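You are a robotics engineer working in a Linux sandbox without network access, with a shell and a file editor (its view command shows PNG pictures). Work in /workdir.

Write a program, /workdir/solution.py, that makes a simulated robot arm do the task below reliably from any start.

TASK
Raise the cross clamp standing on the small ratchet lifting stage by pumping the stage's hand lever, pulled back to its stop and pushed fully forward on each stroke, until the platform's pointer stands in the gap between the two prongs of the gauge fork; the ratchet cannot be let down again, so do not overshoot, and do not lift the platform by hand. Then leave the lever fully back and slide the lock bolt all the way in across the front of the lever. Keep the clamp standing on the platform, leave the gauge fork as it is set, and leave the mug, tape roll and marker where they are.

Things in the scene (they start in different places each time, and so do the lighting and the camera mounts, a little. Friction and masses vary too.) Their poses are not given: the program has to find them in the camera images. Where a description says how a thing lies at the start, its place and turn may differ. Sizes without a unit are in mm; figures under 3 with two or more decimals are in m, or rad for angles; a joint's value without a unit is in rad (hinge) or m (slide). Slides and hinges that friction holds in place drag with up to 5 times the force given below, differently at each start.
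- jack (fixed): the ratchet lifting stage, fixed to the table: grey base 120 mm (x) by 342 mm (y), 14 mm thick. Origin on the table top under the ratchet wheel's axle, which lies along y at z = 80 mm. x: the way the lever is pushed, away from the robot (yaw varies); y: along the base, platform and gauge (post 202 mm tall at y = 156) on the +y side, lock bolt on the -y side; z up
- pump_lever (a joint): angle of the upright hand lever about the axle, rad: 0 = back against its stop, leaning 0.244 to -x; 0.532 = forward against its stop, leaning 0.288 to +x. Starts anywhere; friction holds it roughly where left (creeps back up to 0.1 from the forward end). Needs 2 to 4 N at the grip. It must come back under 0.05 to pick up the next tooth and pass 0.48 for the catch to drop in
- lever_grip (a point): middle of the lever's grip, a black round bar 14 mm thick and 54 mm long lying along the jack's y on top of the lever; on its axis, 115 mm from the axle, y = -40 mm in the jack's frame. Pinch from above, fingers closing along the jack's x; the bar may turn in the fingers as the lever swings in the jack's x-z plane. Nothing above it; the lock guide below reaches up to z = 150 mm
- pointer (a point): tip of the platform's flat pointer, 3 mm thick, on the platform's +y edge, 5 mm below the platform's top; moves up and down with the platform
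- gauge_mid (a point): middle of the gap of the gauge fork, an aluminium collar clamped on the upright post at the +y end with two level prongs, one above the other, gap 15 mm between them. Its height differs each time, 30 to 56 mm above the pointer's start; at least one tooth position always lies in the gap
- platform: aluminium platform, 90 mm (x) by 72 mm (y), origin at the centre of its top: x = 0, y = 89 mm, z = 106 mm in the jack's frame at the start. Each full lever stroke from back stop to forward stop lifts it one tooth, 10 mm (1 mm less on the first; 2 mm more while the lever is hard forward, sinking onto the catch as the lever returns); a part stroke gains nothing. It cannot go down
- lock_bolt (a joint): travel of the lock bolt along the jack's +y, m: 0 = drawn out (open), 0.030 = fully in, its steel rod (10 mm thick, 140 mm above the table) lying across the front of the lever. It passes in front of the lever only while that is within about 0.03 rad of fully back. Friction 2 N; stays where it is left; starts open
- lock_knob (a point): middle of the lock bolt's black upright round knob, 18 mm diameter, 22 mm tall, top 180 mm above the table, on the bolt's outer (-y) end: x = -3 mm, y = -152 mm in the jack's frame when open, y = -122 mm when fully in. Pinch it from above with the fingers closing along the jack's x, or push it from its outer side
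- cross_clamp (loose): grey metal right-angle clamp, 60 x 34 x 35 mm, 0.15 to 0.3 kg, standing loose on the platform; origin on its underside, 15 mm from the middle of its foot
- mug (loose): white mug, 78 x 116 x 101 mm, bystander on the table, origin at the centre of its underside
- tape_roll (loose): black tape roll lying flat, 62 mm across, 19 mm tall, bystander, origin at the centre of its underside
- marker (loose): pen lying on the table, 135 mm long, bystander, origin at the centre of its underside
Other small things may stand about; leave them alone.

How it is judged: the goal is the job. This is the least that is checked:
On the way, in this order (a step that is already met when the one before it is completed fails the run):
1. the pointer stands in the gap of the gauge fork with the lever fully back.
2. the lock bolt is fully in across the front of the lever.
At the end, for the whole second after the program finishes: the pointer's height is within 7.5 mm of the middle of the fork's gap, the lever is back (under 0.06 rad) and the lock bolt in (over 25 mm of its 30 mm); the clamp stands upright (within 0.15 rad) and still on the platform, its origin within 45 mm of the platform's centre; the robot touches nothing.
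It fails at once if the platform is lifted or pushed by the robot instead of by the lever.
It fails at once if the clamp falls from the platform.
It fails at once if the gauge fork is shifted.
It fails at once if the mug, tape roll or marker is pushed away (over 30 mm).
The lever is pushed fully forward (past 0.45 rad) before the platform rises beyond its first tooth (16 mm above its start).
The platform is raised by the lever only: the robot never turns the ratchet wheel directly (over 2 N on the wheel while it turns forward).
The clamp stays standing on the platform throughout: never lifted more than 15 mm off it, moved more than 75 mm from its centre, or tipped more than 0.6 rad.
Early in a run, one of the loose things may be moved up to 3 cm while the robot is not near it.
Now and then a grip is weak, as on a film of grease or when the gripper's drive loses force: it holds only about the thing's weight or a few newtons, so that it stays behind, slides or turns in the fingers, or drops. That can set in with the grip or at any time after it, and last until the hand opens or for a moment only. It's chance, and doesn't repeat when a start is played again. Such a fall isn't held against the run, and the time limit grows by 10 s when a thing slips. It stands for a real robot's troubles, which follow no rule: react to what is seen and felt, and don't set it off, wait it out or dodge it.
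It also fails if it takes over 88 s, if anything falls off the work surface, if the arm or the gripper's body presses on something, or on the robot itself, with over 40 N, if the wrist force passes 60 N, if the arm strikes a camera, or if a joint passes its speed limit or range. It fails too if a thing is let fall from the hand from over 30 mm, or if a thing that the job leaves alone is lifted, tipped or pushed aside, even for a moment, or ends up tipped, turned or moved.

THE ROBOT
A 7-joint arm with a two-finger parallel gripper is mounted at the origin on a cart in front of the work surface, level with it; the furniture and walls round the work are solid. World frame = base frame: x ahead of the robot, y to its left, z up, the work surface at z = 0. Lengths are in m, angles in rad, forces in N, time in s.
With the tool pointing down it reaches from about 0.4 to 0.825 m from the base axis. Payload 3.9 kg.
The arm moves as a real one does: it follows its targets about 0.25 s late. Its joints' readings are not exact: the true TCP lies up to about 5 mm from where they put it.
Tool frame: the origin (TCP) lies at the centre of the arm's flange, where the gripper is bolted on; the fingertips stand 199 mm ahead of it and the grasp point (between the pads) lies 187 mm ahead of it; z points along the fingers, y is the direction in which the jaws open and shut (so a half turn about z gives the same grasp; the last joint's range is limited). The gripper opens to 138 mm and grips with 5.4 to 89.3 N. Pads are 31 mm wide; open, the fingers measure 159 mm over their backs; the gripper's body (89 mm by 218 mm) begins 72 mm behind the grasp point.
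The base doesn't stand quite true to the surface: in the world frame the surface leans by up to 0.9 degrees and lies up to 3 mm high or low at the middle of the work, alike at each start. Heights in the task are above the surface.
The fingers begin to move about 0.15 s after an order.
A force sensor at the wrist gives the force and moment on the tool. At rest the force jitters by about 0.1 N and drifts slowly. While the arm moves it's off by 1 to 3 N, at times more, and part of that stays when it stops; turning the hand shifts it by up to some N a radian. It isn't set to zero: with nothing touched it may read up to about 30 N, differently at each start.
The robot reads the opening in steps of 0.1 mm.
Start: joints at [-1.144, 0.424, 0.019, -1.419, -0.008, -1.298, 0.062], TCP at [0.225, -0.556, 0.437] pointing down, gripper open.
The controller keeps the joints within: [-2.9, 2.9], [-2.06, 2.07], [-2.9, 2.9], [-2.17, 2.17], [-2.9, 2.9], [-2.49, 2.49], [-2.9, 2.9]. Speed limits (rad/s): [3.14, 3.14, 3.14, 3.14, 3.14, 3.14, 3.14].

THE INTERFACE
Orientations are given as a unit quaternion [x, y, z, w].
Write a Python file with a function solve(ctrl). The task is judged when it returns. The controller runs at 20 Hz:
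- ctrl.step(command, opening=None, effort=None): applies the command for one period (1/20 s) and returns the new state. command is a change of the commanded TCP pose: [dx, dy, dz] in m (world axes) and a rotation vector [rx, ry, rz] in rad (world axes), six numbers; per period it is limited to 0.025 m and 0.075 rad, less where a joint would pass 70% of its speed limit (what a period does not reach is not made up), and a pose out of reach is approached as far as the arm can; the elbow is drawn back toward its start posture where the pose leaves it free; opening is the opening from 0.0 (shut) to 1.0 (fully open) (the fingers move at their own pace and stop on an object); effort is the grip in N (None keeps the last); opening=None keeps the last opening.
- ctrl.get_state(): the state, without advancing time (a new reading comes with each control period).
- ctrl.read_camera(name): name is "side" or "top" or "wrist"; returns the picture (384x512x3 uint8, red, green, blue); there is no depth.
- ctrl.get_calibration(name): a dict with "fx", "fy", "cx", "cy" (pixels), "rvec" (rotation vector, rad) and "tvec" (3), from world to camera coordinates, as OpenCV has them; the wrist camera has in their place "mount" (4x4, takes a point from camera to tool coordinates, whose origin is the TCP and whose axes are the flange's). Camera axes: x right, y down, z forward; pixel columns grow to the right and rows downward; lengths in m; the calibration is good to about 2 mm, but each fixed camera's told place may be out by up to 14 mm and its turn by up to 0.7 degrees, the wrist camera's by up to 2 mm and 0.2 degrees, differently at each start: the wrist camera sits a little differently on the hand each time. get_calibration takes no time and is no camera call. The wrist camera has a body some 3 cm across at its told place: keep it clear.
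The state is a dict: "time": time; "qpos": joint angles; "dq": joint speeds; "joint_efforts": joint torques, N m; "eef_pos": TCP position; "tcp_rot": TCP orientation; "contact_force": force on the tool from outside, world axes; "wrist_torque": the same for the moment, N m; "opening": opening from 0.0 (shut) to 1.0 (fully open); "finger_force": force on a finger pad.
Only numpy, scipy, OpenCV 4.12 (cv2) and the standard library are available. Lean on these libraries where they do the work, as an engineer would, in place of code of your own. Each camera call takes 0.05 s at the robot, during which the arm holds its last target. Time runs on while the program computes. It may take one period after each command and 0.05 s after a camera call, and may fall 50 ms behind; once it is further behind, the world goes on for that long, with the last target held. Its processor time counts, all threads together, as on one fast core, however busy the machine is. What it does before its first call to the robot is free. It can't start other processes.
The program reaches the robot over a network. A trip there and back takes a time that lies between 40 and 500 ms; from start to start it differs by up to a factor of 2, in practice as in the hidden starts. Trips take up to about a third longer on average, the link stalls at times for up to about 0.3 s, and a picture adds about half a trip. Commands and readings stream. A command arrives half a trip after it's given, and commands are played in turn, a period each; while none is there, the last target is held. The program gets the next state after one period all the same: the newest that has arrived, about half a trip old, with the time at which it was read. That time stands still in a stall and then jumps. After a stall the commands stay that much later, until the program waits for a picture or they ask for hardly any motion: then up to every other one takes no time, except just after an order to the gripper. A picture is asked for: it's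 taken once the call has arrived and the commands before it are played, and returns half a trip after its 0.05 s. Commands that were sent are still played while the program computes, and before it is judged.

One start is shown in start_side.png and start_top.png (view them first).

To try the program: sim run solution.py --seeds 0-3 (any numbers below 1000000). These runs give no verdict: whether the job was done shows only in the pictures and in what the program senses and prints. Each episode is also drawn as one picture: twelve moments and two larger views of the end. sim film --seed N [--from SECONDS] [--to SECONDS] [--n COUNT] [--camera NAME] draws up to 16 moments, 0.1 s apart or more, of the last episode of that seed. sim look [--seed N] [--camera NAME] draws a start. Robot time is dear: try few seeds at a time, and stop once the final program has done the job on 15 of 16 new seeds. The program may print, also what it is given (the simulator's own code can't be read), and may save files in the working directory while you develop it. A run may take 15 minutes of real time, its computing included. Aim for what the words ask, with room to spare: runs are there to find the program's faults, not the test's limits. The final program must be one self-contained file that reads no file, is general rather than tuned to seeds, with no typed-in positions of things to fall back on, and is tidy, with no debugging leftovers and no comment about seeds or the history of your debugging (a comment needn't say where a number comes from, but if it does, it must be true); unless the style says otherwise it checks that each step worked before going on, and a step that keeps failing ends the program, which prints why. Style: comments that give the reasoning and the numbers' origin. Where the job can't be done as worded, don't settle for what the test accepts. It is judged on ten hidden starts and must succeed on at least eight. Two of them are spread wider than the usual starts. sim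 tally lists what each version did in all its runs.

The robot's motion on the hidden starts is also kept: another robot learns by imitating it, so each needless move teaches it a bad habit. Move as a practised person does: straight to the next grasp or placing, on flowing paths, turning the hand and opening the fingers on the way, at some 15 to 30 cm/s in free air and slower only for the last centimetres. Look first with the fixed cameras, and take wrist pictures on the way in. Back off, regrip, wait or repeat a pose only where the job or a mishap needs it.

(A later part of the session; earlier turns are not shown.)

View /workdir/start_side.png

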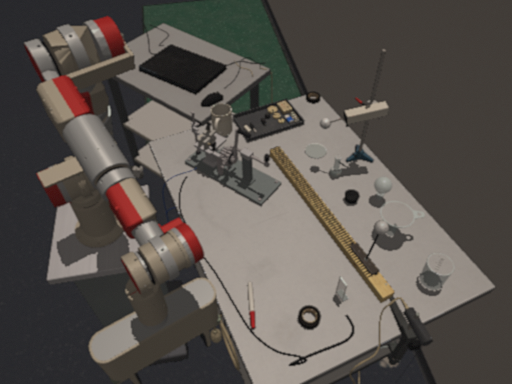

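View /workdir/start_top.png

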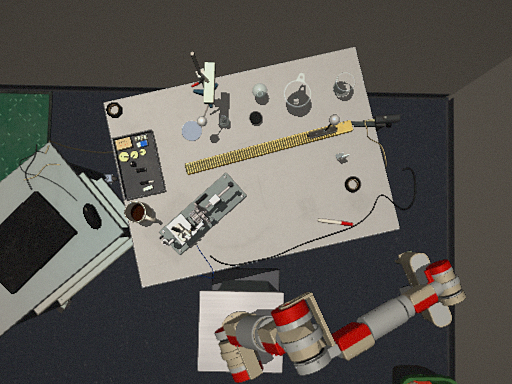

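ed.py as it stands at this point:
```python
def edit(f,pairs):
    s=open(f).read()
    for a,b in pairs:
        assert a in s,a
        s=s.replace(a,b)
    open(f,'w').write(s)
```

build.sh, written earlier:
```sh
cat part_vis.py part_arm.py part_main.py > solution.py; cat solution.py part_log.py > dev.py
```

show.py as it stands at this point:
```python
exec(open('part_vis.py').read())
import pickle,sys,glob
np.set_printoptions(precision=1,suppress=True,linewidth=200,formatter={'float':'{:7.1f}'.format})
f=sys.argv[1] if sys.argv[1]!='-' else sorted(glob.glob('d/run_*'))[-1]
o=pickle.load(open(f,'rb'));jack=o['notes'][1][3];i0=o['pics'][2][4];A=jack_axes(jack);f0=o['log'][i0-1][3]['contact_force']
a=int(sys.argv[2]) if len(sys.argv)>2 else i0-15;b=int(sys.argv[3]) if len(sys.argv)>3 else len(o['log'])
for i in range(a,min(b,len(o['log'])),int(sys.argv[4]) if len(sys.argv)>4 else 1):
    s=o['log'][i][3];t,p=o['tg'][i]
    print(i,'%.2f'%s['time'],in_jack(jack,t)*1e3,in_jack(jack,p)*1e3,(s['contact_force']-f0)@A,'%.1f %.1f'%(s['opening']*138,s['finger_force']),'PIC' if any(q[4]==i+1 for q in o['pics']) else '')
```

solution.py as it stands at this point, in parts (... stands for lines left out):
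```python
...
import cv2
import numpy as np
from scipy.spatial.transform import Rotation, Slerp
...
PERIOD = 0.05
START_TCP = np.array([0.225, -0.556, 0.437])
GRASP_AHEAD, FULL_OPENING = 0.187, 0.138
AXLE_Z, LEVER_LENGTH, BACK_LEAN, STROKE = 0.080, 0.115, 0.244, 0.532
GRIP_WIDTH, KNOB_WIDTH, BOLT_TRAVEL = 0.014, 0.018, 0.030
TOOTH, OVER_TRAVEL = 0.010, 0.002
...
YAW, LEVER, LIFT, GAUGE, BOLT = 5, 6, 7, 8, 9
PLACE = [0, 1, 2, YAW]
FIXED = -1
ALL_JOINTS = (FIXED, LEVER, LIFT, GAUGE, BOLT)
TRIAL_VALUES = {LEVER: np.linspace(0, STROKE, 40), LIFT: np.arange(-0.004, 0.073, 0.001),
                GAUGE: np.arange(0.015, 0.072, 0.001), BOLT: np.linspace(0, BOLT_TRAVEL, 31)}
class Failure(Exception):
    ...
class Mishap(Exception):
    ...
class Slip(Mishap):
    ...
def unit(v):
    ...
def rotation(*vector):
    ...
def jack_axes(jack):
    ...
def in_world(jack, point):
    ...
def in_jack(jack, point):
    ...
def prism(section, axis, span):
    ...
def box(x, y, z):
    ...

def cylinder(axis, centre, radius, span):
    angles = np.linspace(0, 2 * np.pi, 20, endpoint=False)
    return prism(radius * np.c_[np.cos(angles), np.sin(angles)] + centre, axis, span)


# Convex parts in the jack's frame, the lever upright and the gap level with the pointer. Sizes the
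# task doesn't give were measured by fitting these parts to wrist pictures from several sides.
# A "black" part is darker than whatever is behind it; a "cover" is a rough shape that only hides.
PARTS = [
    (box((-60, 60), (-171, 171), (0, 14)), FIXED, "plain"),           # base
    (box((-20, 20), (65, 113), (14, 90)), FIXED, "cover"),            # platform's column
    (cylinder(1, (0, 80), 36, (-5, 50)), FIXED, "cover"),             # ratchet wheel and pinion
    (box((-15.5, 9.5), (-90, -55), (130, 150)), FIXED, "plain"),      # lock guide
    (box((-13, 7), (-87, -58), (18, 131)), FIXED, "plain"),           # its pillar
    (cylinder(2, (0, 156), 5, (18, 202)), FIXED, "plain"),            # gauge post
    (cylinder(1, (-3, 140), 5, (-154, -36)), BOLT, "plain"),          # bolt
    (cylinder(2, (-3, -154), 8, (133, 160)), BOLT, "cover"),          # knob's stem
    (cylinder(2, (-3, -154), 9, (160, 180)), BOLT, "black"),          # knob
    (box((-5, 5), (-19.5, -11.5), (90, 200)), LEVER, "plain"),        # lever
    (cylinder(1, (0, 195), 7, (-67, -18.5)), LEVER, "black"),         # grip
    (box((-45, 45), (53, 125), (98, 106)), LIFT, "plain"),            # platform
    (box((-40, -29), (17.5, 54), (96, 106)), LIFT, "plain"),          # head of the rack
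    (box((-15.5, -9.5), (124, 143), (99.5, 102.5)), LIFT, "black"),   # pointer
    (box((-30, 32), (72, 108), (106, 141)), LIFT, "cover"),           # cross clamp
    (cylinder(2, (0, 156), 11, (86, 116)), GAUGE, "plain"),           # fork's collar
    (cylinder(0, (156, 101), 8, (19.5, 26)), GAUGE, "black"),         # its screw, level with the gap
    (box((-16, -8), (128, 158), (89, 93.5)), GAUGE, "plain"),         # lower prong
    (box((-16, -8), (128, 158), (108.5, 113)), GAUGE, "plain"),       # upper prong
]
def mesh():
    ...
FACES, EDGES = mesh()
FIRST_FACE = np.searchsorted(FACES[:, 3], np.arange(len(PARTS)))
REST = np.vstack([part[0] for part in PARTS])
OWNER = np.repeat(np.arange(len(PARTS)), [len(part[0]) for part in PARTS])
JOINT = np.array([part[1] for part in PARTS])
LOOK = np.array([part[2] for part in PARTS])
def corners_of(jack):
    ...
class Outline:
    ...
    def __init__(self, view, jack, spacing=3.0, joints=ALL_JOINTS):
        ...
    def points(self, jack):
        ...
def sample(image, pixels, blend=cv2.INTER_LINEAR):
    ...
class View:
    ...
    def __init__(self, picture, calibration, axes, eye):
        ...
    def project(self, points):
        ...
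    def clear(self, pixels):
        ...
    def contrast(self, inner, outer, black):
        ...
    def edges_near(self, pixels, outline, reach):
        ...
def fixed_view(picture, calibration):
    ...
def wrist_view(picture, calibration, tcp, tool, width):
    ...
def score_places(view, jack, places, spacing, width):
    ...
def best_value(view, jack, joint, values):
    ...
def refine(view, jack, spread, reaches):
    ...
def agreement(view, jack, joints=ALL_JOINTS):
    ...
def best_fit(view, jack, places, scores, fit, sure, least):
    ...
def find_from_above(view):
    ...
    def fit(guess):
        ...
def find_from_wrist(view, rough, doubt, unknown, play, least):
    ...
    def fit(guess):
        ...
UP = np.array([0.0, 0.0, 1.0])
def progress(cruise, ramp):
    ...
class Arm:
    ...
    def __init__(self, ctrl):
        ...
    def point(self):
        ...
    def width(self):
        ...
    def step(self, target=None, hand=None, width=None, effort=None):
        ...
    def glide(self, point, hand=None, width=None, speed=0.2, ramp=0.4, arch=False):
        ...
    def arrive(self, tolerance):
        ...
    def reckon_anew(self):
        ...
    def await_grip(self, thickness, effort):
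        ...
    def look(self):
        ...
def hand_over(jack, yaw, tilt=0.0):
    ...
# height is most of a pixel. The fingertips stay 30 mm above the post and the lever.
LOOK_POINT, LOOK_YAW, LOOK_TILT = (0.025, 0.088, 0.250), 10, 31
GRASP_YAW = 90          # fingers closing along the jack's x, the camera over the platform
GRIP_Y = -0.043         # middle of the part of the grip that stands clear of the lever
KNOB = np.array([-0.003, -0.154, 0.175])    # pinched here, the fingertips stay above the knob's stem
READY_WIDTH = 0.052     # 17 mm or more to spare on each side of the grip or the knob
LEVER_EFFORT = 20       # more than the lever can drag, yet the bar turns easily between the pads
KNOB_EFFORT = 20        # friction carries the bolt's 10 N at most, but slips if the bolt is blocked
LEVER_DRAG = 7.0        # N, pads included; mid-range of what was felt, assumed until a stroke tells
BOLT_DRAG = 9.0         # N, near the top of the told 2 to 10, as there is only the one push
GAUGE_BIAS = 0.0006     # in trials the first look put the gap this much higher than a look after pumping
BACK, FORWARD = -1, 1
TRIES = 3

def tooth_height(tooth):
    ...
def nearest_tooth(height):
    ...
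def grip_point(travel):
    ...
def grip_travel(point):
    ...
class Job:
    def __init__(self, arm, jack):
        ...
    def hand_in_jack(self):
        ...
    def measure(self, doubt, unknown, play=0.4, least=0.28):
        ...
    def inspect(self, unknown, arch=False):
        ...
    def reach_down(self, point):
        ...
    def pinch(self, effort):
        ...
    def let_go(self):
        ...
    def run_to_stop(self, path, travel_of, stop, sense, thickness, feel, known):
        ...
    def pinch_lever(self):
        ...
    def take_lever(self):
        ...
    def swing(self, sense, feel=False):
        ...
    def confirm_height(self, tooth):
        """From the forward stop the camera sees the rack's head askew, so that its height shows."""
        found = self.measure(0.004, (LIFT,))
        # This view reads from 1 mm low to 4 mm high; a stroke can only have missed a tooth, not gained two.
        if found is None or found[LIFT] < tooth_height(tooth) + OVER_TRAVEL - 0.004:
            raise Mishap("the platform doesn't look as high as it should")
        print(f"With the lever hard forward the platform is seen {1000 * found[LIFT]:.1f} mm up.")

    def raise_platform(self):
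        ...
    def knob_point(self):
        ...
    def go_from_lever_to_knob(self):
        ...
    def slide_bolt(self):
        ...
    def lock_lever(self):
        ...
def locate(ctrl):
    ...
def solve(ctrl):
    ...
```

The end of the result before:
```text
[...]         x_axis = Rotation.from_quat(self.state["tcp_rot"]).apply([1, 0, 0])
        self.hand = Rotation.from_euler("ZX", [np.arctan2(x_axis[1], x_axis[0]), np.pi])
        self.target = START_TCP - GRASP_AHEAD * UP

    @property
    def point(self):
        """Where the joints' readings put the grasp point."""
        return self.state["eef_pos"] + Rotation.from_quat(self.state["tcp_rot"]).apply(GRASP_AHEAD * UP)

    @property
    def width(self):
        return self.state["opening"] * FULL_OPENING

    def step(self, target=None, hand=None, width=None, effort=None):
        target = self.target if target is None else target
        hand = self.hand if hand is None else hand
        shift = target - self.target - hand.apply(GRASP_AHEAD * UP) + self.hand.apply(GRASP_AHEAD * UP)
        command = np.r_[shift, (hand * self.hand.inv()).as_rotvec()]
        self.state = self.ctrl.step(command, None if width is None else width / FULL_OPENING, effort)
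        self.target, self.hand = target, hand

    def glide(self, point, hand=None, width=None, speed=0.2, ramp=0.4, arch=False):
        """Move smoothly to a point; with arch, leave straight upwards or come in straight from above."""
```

```bash
cd /workdir; python3 - <<'E'
from ed import edit
edit('part_vis.py',[('''# task doesn't give were measured by fitting these parts to wrist pictures from several sides.
''','''# task doesn't give were measured by fitting these parts to wrist pictures from several sides; the
# knob's y, 2 mm further out than told, is where it must be for the felt stop to lie at 30 mm.
''')])
E
sh build.sh; sim run solution.py --seeds 1000-1007
```

```text
seed 1000: ran (29.73 s, 0.33 s of it while the program computed)
  peaks (forces smoothed over 0.04 s; joint_speed as a share of its limit): {'wrist_N': 27.8, 'joint_speed': 0.55}
  printed:
    The gap's middle is 45.5 mm above the pointer: 5 strokes.
    With the lever hard forward the platform is seen 50.4 mm up.
    Done: the lever is at -0.003 rad and the bolt 30.4 mm in.
seed 1001: ran (29.69 s, 0.34 s of it while the program computed)
  peaks (forces smoothed over 0.04 s; joint_speed as a share of its limit): {'wrist_N': 22.69, 'joint_speed': 0.53}
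  printed:
    The gap's middle is 45.1 mm above the pointer: 5 strokes.
    With the lever hard forward the platform is seen 50.0 mm up.
    Done: the lever is at -0.003 rad and the bolt 30.3 mm in.
seed 1002: ran (25.95 s, 0.38 s of it while the program computed)
  peaks (forces smoothed over 0.04 s; joint_speed as a share of its limit): {'wrist_N': 21.74, 'joint_speed': 0.51}
  printed:
    The gap's middle is 34.6 mm above the pointer: 4 strokes.
    With the lever hard forward the platform is seen 41.6 mm up.
    Done: the lever is at -0.005 rad and the bolt 30.7 mm in.
seed 1003: ran (24.8 s, 0.4 s of it while the program computed)
  peaks (forces smoothed over 0.04 s; joint_speed as a share of its limit): {'wrist_N': 23.47, 'joint_speed': 0.55}
  printed:
    The gap's middle is 39.1 mm above the pointer: 4 strokes.
    With the lever hard forward the platform is seen 40.0 mm up.
    Done: the lever is at -0.005 rad and the bolt 30.3 mm in.
seed 1004: ran (26.05 s, 0.72 s of it while the program computed)
  peaks (forces smoothed over 0.04 s; joint_speed as a share of its limit): {'wrist_N': 28.08, 'joint_speed': 0.54}
  printed:
    The gap's middle is 43.7 mm above the pointer: 4 strokes.
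    With the lever hard forward the platform is seen 40.9 mm up.
    Done: the lever is at -0.002 rad and the bolt 30.3 mm in.
seed 1005: ran (23.79 s, 0.28 s of it while the program computed)
  peaks (forces smoothed over 0.04 s; joint_speed as a share of its limit): {'wrist_N': 26.45, 'joint_speed': 0.55}
  printed:
    The gap's middle is 31.3 mm above the pointer: 3 strokes.
    With the lever hard forward the platform is seen 30.5 mm up.
    Done: the lever is at -0.003 rad and the bolt 30.3 mm in.
seed 1006: ran (30.26 s, 0.42 s of it while the program computed)
  peaks (forces smoothed over 0.04 s; joint_speed as a share of its limit): {'wrist_N': 23.54, 'joint_speed': 0.53}
  printed:
    The gap's middle is 51.1 mm above the pointer: 5 strokes.
    With the lever hard forward the platform is seen 50.0 mm up.
    Done: the lever is at -0.002 rad and the bolt 30.2 mm in.
seed 1007: ran (26.06 s, 0.23 s of it while the program computed)
  peaks (forces smoothed over 0.04 s; joint_speed as a share of its limit): {'wrist_N': 29.22, 'joint_speed': 0.54}
  printed:
    The gap's middle is 38.8 mm above the pointer: 4 strokes.
    With the lever hard forward the platform is seen 39.3 mm up.
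    Done: the lever is at -0.004 rad and the bolt 30.3 mm in.
seed 1000 drawn, picture: /workdir/pics/film_26_1000.png
seed 1001 drawn, picture: /workdir/pics/film_26_1001.png
seed 1002 drawn, picture: /workdir/pics/film_26_1002.png
seed 1003 drawn, picture: /workdir/pics/film_26_1003.png
seed 1004 drawn, picture: /workdir/pics/film_26_1004.png
seed 1005 drawn, picture: /workdir/pics/film_26_1005.png
seed 1006 drawn, picture: /workdir/pics/film_26_1006.png
seed 1007 drawn, picture: /workdir/pics/film_26_1007.png
8 run
```

```bash
cd /workdir; cat > mont.py <<'E'
import cv2,sys,glob
T=[]
for s in sys.argv[1:]:
    im=cv2.imread(sorted(glob.glob(f'pics/film_*_{s}.png'))[-1])[675:];t=cv2.hconcat([cv2.resize(im[:340,100:500],(400,340)),cv2.resize(im[80:284,720:1080],(600,340),interpolation=cv2.INTER_CUBIC)]);cv2.putText(t,s,(5,20),0,.7,(0,255,255),2);T.append(t)
cv2.imwrite('z.png',cv2.vconcat([cv2.hconcat(T[i:i+2]) for i in range(0,len(T),2)]))
E
python3 mont.py $(seq 1000 1007); sim film --seed 1004 --from 2.5 --to 8 --n 12
```

View /workdir/z.png

```text
picture: /workdir/pics/part_0_1004.png
```

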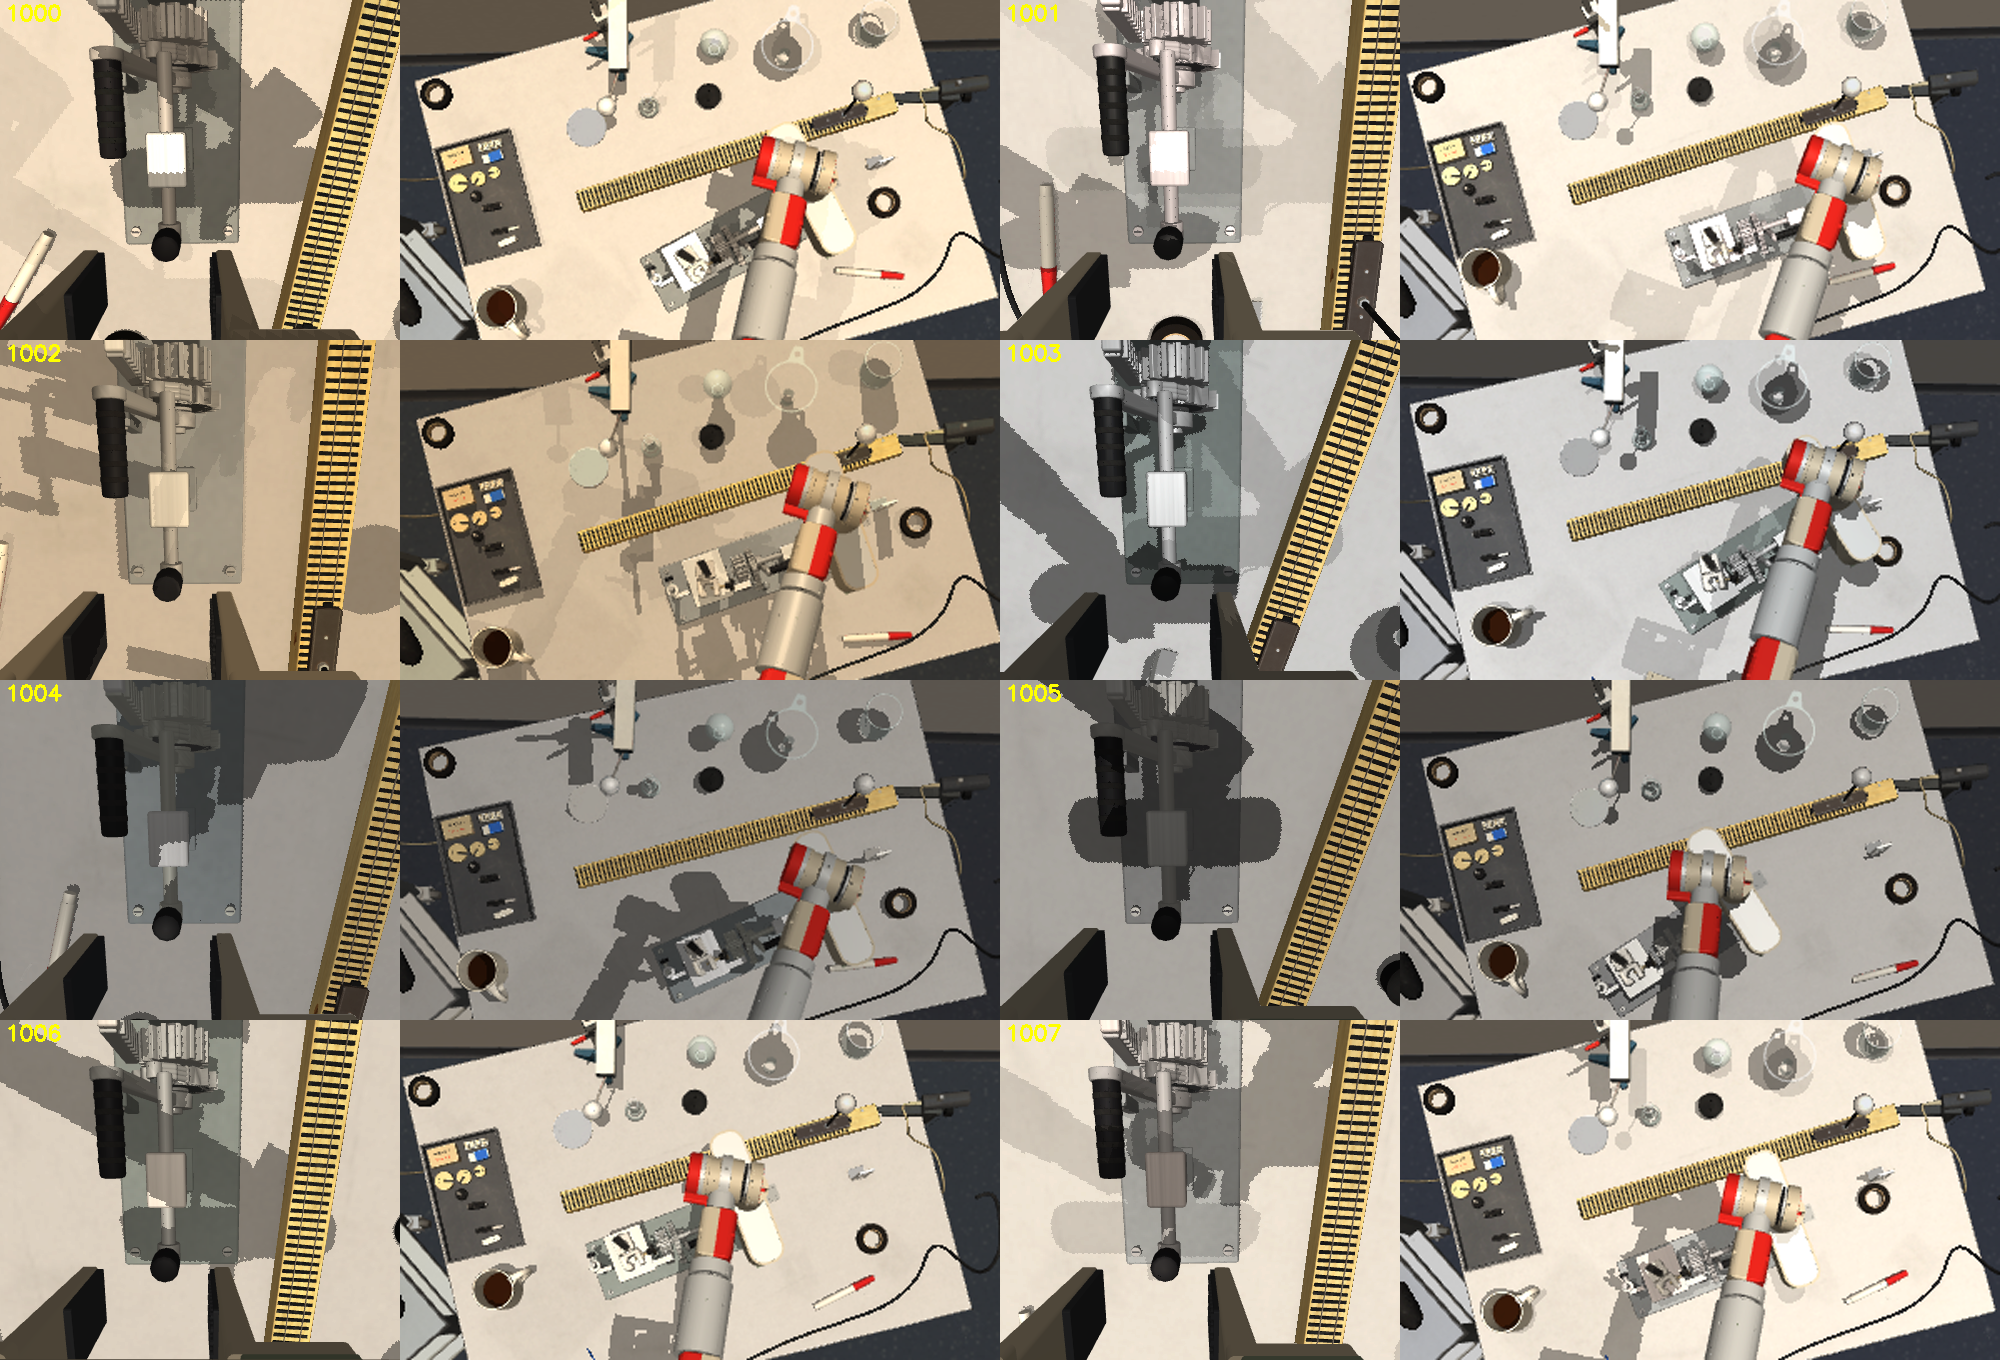

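```bash
cd /workdir; sim run solution.py --seeds 2000-2007 | grep -v drawn; python3 mont.py $(seq 2000 2007)
```

View /workdir/z.png

View /workdir/pics/part_0_1004.png

```text
seed 2000: ran (26.98 s, 0.42 s of it while the program computed)
  peaks (forces smoothed over 0.04 s; joint_speed as a share of its limit): {'wrist_N': 20.7, 'joint_speed': 0.51}
  printed:
    The gap's middle is 49.9 mm above the pointer: 5 strokes.
    With the lever hard forward the platform is seen 51.2 mm up.
    Done: the lever is at -0.002 rad and the bolt 30.2 mm in.
seed 2001: ran (30.46 s, 0.29 s of it while the program computed)
  peaks (forces smoothed over 0.04 s; joint_speed as a share of its limit): {'wrist_N': 23.05, 'joint_speed': 0.54}
  printed:
    The gap's middle is 55.8 mm above the pointer: 6 strokes.
    With the lever hard forward the platform is seen 60.5 mm up.
    Done: the lever is at -0.004 rad and the bolt 30.8 mm in.
seed 2002: ran (27.6 s, 0.4 s of it while the program computed)
  peaks (forces smoothed over 0.04 s; joint_speed as a share of its limit): {'wrist_N': 29.06, 'joint_speed': 0.54}
  printed:
    The gap's middle is 40.6 mm above the pointer: 4 strokes.
    With the lever hard forward the platform is seen 39.8 mm up.
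    Done: the lever is at -0.003 rad and the bolt 30.3 mm in.
seed 2003: ran (28.07 s, 0.53 s of it while the program computed)
  peaks (forces smoothed over 0.04 s; joint_speed as a share of its limit): {'wrist_N': 31.85, 'joint_speed': 0.53}
  printed:
    The gap's middle is 50.3 mm above the pointer: 5 strokes.
    With the lever hard forward the platform is seen 50.5 mm up.
    Done: the lever is at -0.005 rad and the bolt 30.3 mm in.
seed 2004: ran (28.93 s, 0.33 s of it while the program computed)
  peaks (forces smoothed over 0.04 s; joint_speed as a share of its limit): {'wrist_N': 25.03, 'joint_speed': 0.53}
  printed:
    The gap's middle is 47.1 mm above the pointer: 5 strokes.
    With the lever hard forward the platform is seen 50.9 mm up.
    Done: the lever is at -0.005 rad and the bolt 30.2 mm in.
seed 2005: ran (29.18 s, 0.34 s of it while the program computed)
  peaks (forces smoothed over 0.04 s; joint_speed as a share of its limit): {'wrist_N': 25.03, 'joint_speed': 0.56}
  printed:
    The gap's middle is 45.9 mm above the pointer: 5 strokes.
    With the lever hard forward the platform is seen 51.1 mm up.
    Done: the lever is at -0.003 rad and the bolt 30.3 mm in.
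seed 2006: ran (27.55 s, 0.4 s of it while the program computed)
  peaks (forces smoothed over 0.04 s; joint_speed as a share of its limit): {'wrist_N': 28.58, 'joint_speed': 0.53}
  printed:
    The gap's middle is 50.6 mm above the pointer: 5 strokes.
    With the lever hard forward the platform is seen 50.6 mm up.
    Done: the lever is at -0.005 rad and the bolt 30.7 mm in.
seed 2007: ran (30.97 s, 0.47 s of it while the program computed)
  peaks (forces smoothed over 0.04 s; joint_speed as a share of its limit): {'wrist_N': 30.15, 'joint_speed': 0.54}
  printed:
    The gap's middle is 56.1 mm above the pointer: 6 strokes.
    With the lever hard forward the platform is seen 60.4 mm up.
    Done: the lever is at -0.005 rad and the bolt 30.4 mm in.
8 run
```

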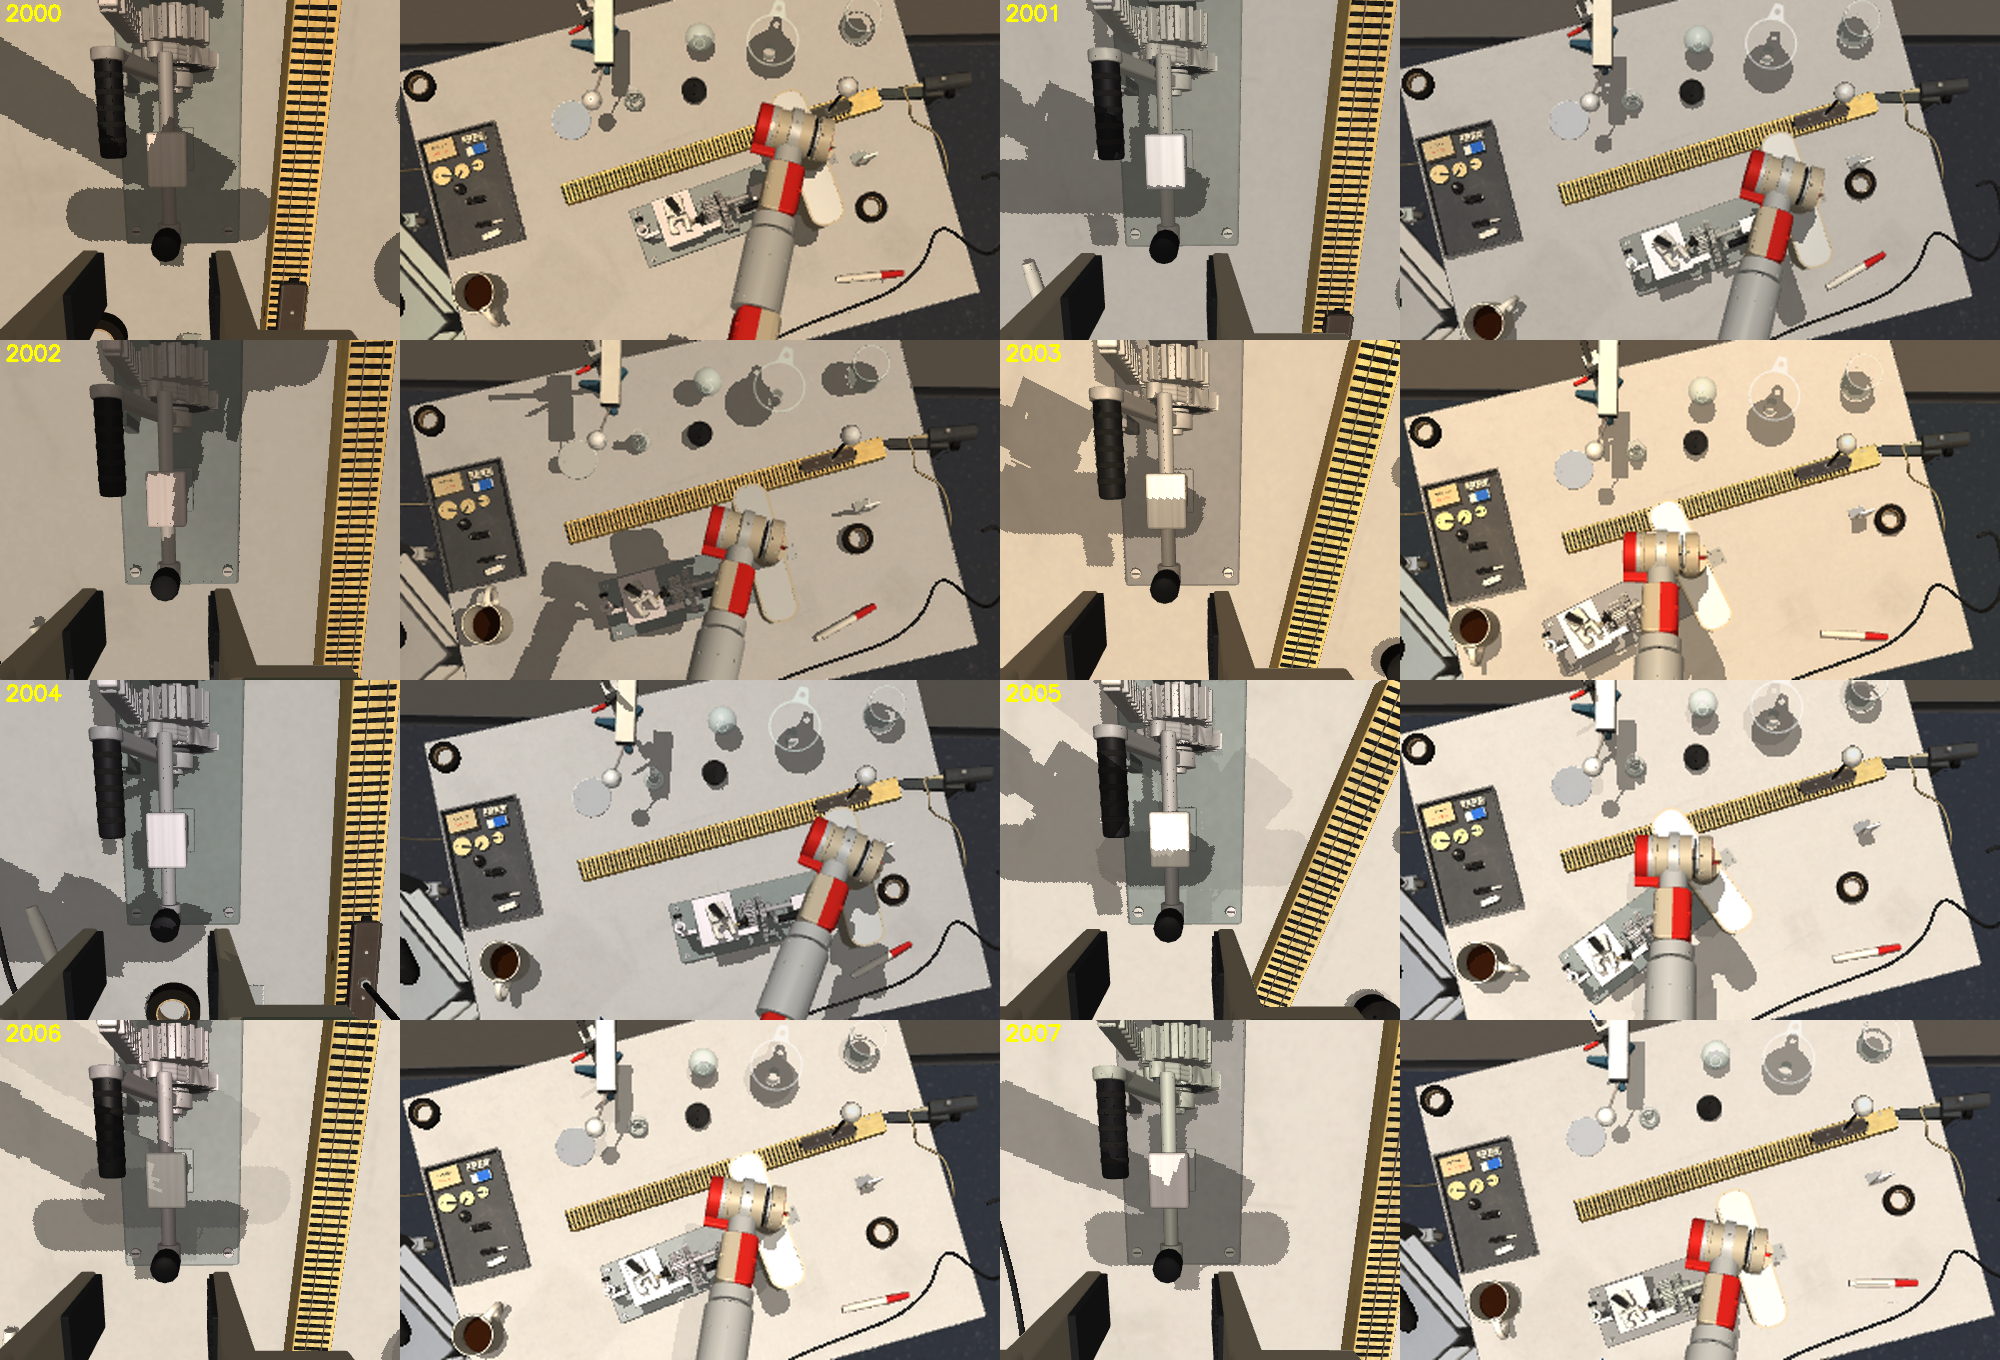

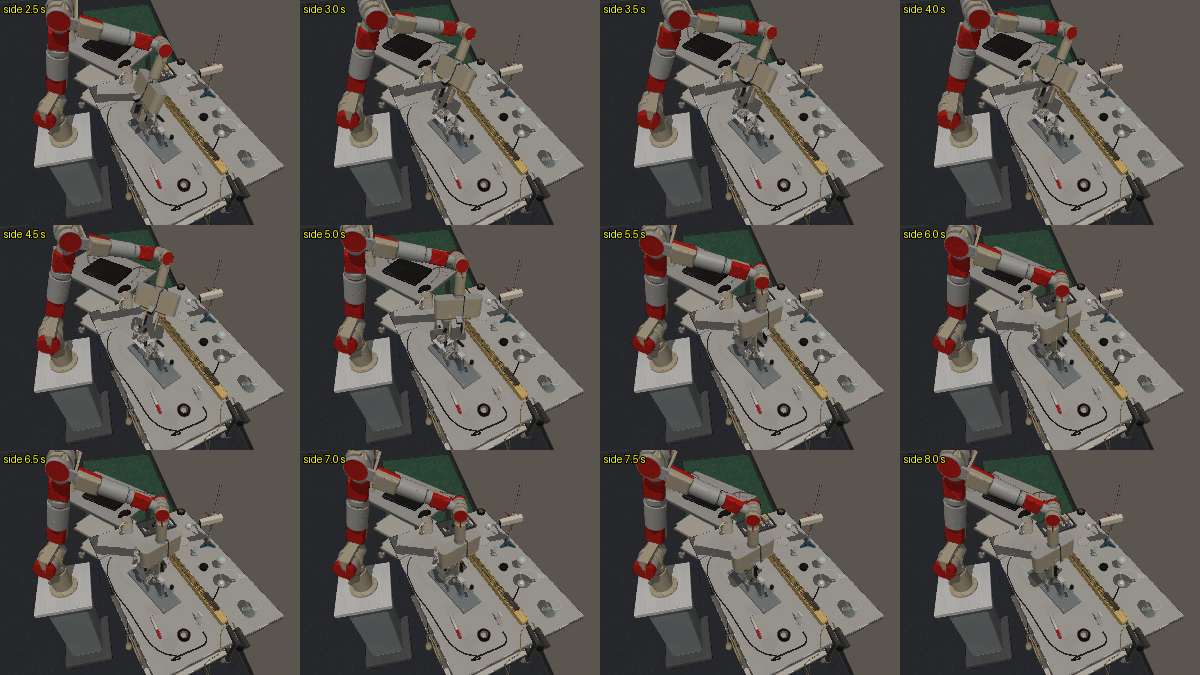

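```bash
cd /workdir; cp solution.py tested.py; python3 - <<'E'
from ed import edit
edit('part_main.py',[("reads from 1 mm low to 4 mm high","reads from 2 mm low to 4 mm high"),
("# friction carries the bolt's 10 N at most, but slips if the bolt is blocked","# only the pads' friction carries the bolt, which drags with up to 10 N")])
E
sh build.sh; python3 -c "
import ast;print('same code:',ast.dump(ast.parse(open('solution.py').read()))==ast.dump(ast.parse(open('tested.py').read())))"; diff tested.py solution.py; grep -niE "seed|open\(|pickle|debug" solution.py; wc -l solution.py; sim tally
```

```text
same code: True
480c480
< KNOB_EFFORT = 20        # friction carries the bolt's 10 N at most, but slips if the bolt is blocked
---
> KNOB_EFFORT = 20        # only the pads' friction carries the bolt, which drags with up to 10 N
641c641
<         # This view reads from 1 mm low to 4 mm high; a stroke can only have missed a tooth, not gained two.
---
>         # This view reads from 2 mm low to 4 mm high; a stroke can only have missed a tooth, not gained two.
737 solution.py
version 1, probe.py: 1 runs, on seeds 0; peak wrist force 3 N, highest fall 0 mm, largest shift of a thing to be left alone 0 mm
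version 2, survey.py: 1 runs, on seeds 0; peak wrist force 5 N, highest fall 0 mm, largest shift of a thing to be left alone 0 mm
version 3, exp.py: 1 runs, on seeds 1; peak wrist force 24 N, highest fall 0 mm, largest shift of a thing to be left alone 0 mm
version 4, dev.py: 1 runs, on seeds 2; peak wrist force 34 N, highest fall 0 mm, largest shift of a thing to be left alone 0 mm
version 5, dev.py: 1 runs, on seeds 3; peak wrist force 19 N, highest fall 0 mm, largest shift of a thing to be left alone 0 mm
version 6, dev.py: 4 runs, on seeds 20,23,74,77; peak wrist force 34 N, highest fall 0 mm, largest shift of a thing to be left alone 0 mm
version 7, dev.py: 3 runs, on seeds 23,48,61; peak wrist force 34 N, highest fall 0 mm, largest shift of a thing to be left alone 0 mm
version 8, fault.py: 1 runs, on seeds 23; peak wrist force 29 N, highest fall 0 mm, largest shift of a thing to be left alone 0 mm
version 9, fault.py: 1 runs, on seeds 74; peak wrist force 31 N, highest fall 0 mm, largest shift of a thing to be left alone 0 mm
version 10, fault.py: 1 runs, on seeds 74; peak wrist force 52 N, highest fall 0 mm, largest shift of a thing to be left alone 0 mm
version 11, after.py: 3 runs, on seeds 5,46,78; peak wrist force 28 N, highest fall 0 mm, largest shift of a thing to be left alone 0 mm
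version 12, solution.py: 16 runs, on seeds 1000-1007,2000-2007; peak wrist force 32 N, highest fall 0 mm, largest shift of a thing to be left alone 0 mm
The program as it stands hasn't run.
```

```bash
cd /workdir && python3 -c "
import ast
a=ast.dump(ast.parse(open('solution.py').read()));b=ast.dump(ast.parse(open('tested.py').read()));print('same code as tested:',a==b)"; wc -l solution.py; grep -n -i -E "seed|open\(|imwrite|debug" solution.py; sim tally | tail -40
```

```text
same code as tested: True
737 solution.py
version 1, probe.py: 1 runs, on seeds 0; peak wrist force 3 N, highest fall 0 mm, largest shift of a thing to be left alone 0 mm
version 2, survey.py: 1 runs, on seeds 0; peak wrist force 5 N, highest fall 0 mm, largest shift of a thing to be left alone 0 mm
version 3, exp.py: 1 runs, on seeds 1; peak wrist force 24 N, highest fall 0 mm, largest shift of a thing to be left alone 0 mm
version 4, dev.py: 1 runs, on seeds 2; peak wrist force 34 N, highest fall 0 mm, largest shift of a thing to be left alone 0 mm
version 5, dev.py: 1 runs, on seeds 3; peak wrist force 19 N, highest fall 0 mm, largest shift of a thing to be left alone 0 mm
version 6, dev.py: 4 runs, on seeds 20,23,74,77; peak wrist force 34 N, highest fall 0 mm, largest shift of a thing to be left alone 0 mm
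version 7, dev.py: 3 runs, on seeds 23,48,61; peak wrist force 34 N, highest fall 0 mm, largest shift of a thing to be left alone 0 mm
version 8, fault.py: 1 runs, on seeds 23; peak wrist force 29 N, highest fall 0 mm, largest shift of a thing to be left alone 0 mm
version 9, fault.py: 1 runs, on seeds 74; peak wrist force 31 N, highest fall 0 mm, largest shift of a thing to be left alone 0 mm
version 10, fault.py: 1 runs, on seeds 74; peak wrist force 52 N, highest fall 0 mm, largest shift of a thing to be left alone 0 mm
version 11, after.py: 3 runs, on seeds 5,46,78; peak wrist force 28 N, highest fall 0 mm, largest shift of a thing to be left alone 0 mm
version 12, solution.py: 16 runs, on seeds 1000-1007,2000-2007; peak wrist force 32 N, highest fall 0 mm, largest shift of a thing to be left alone 0 mm
The program as it stands hasn't run.
```

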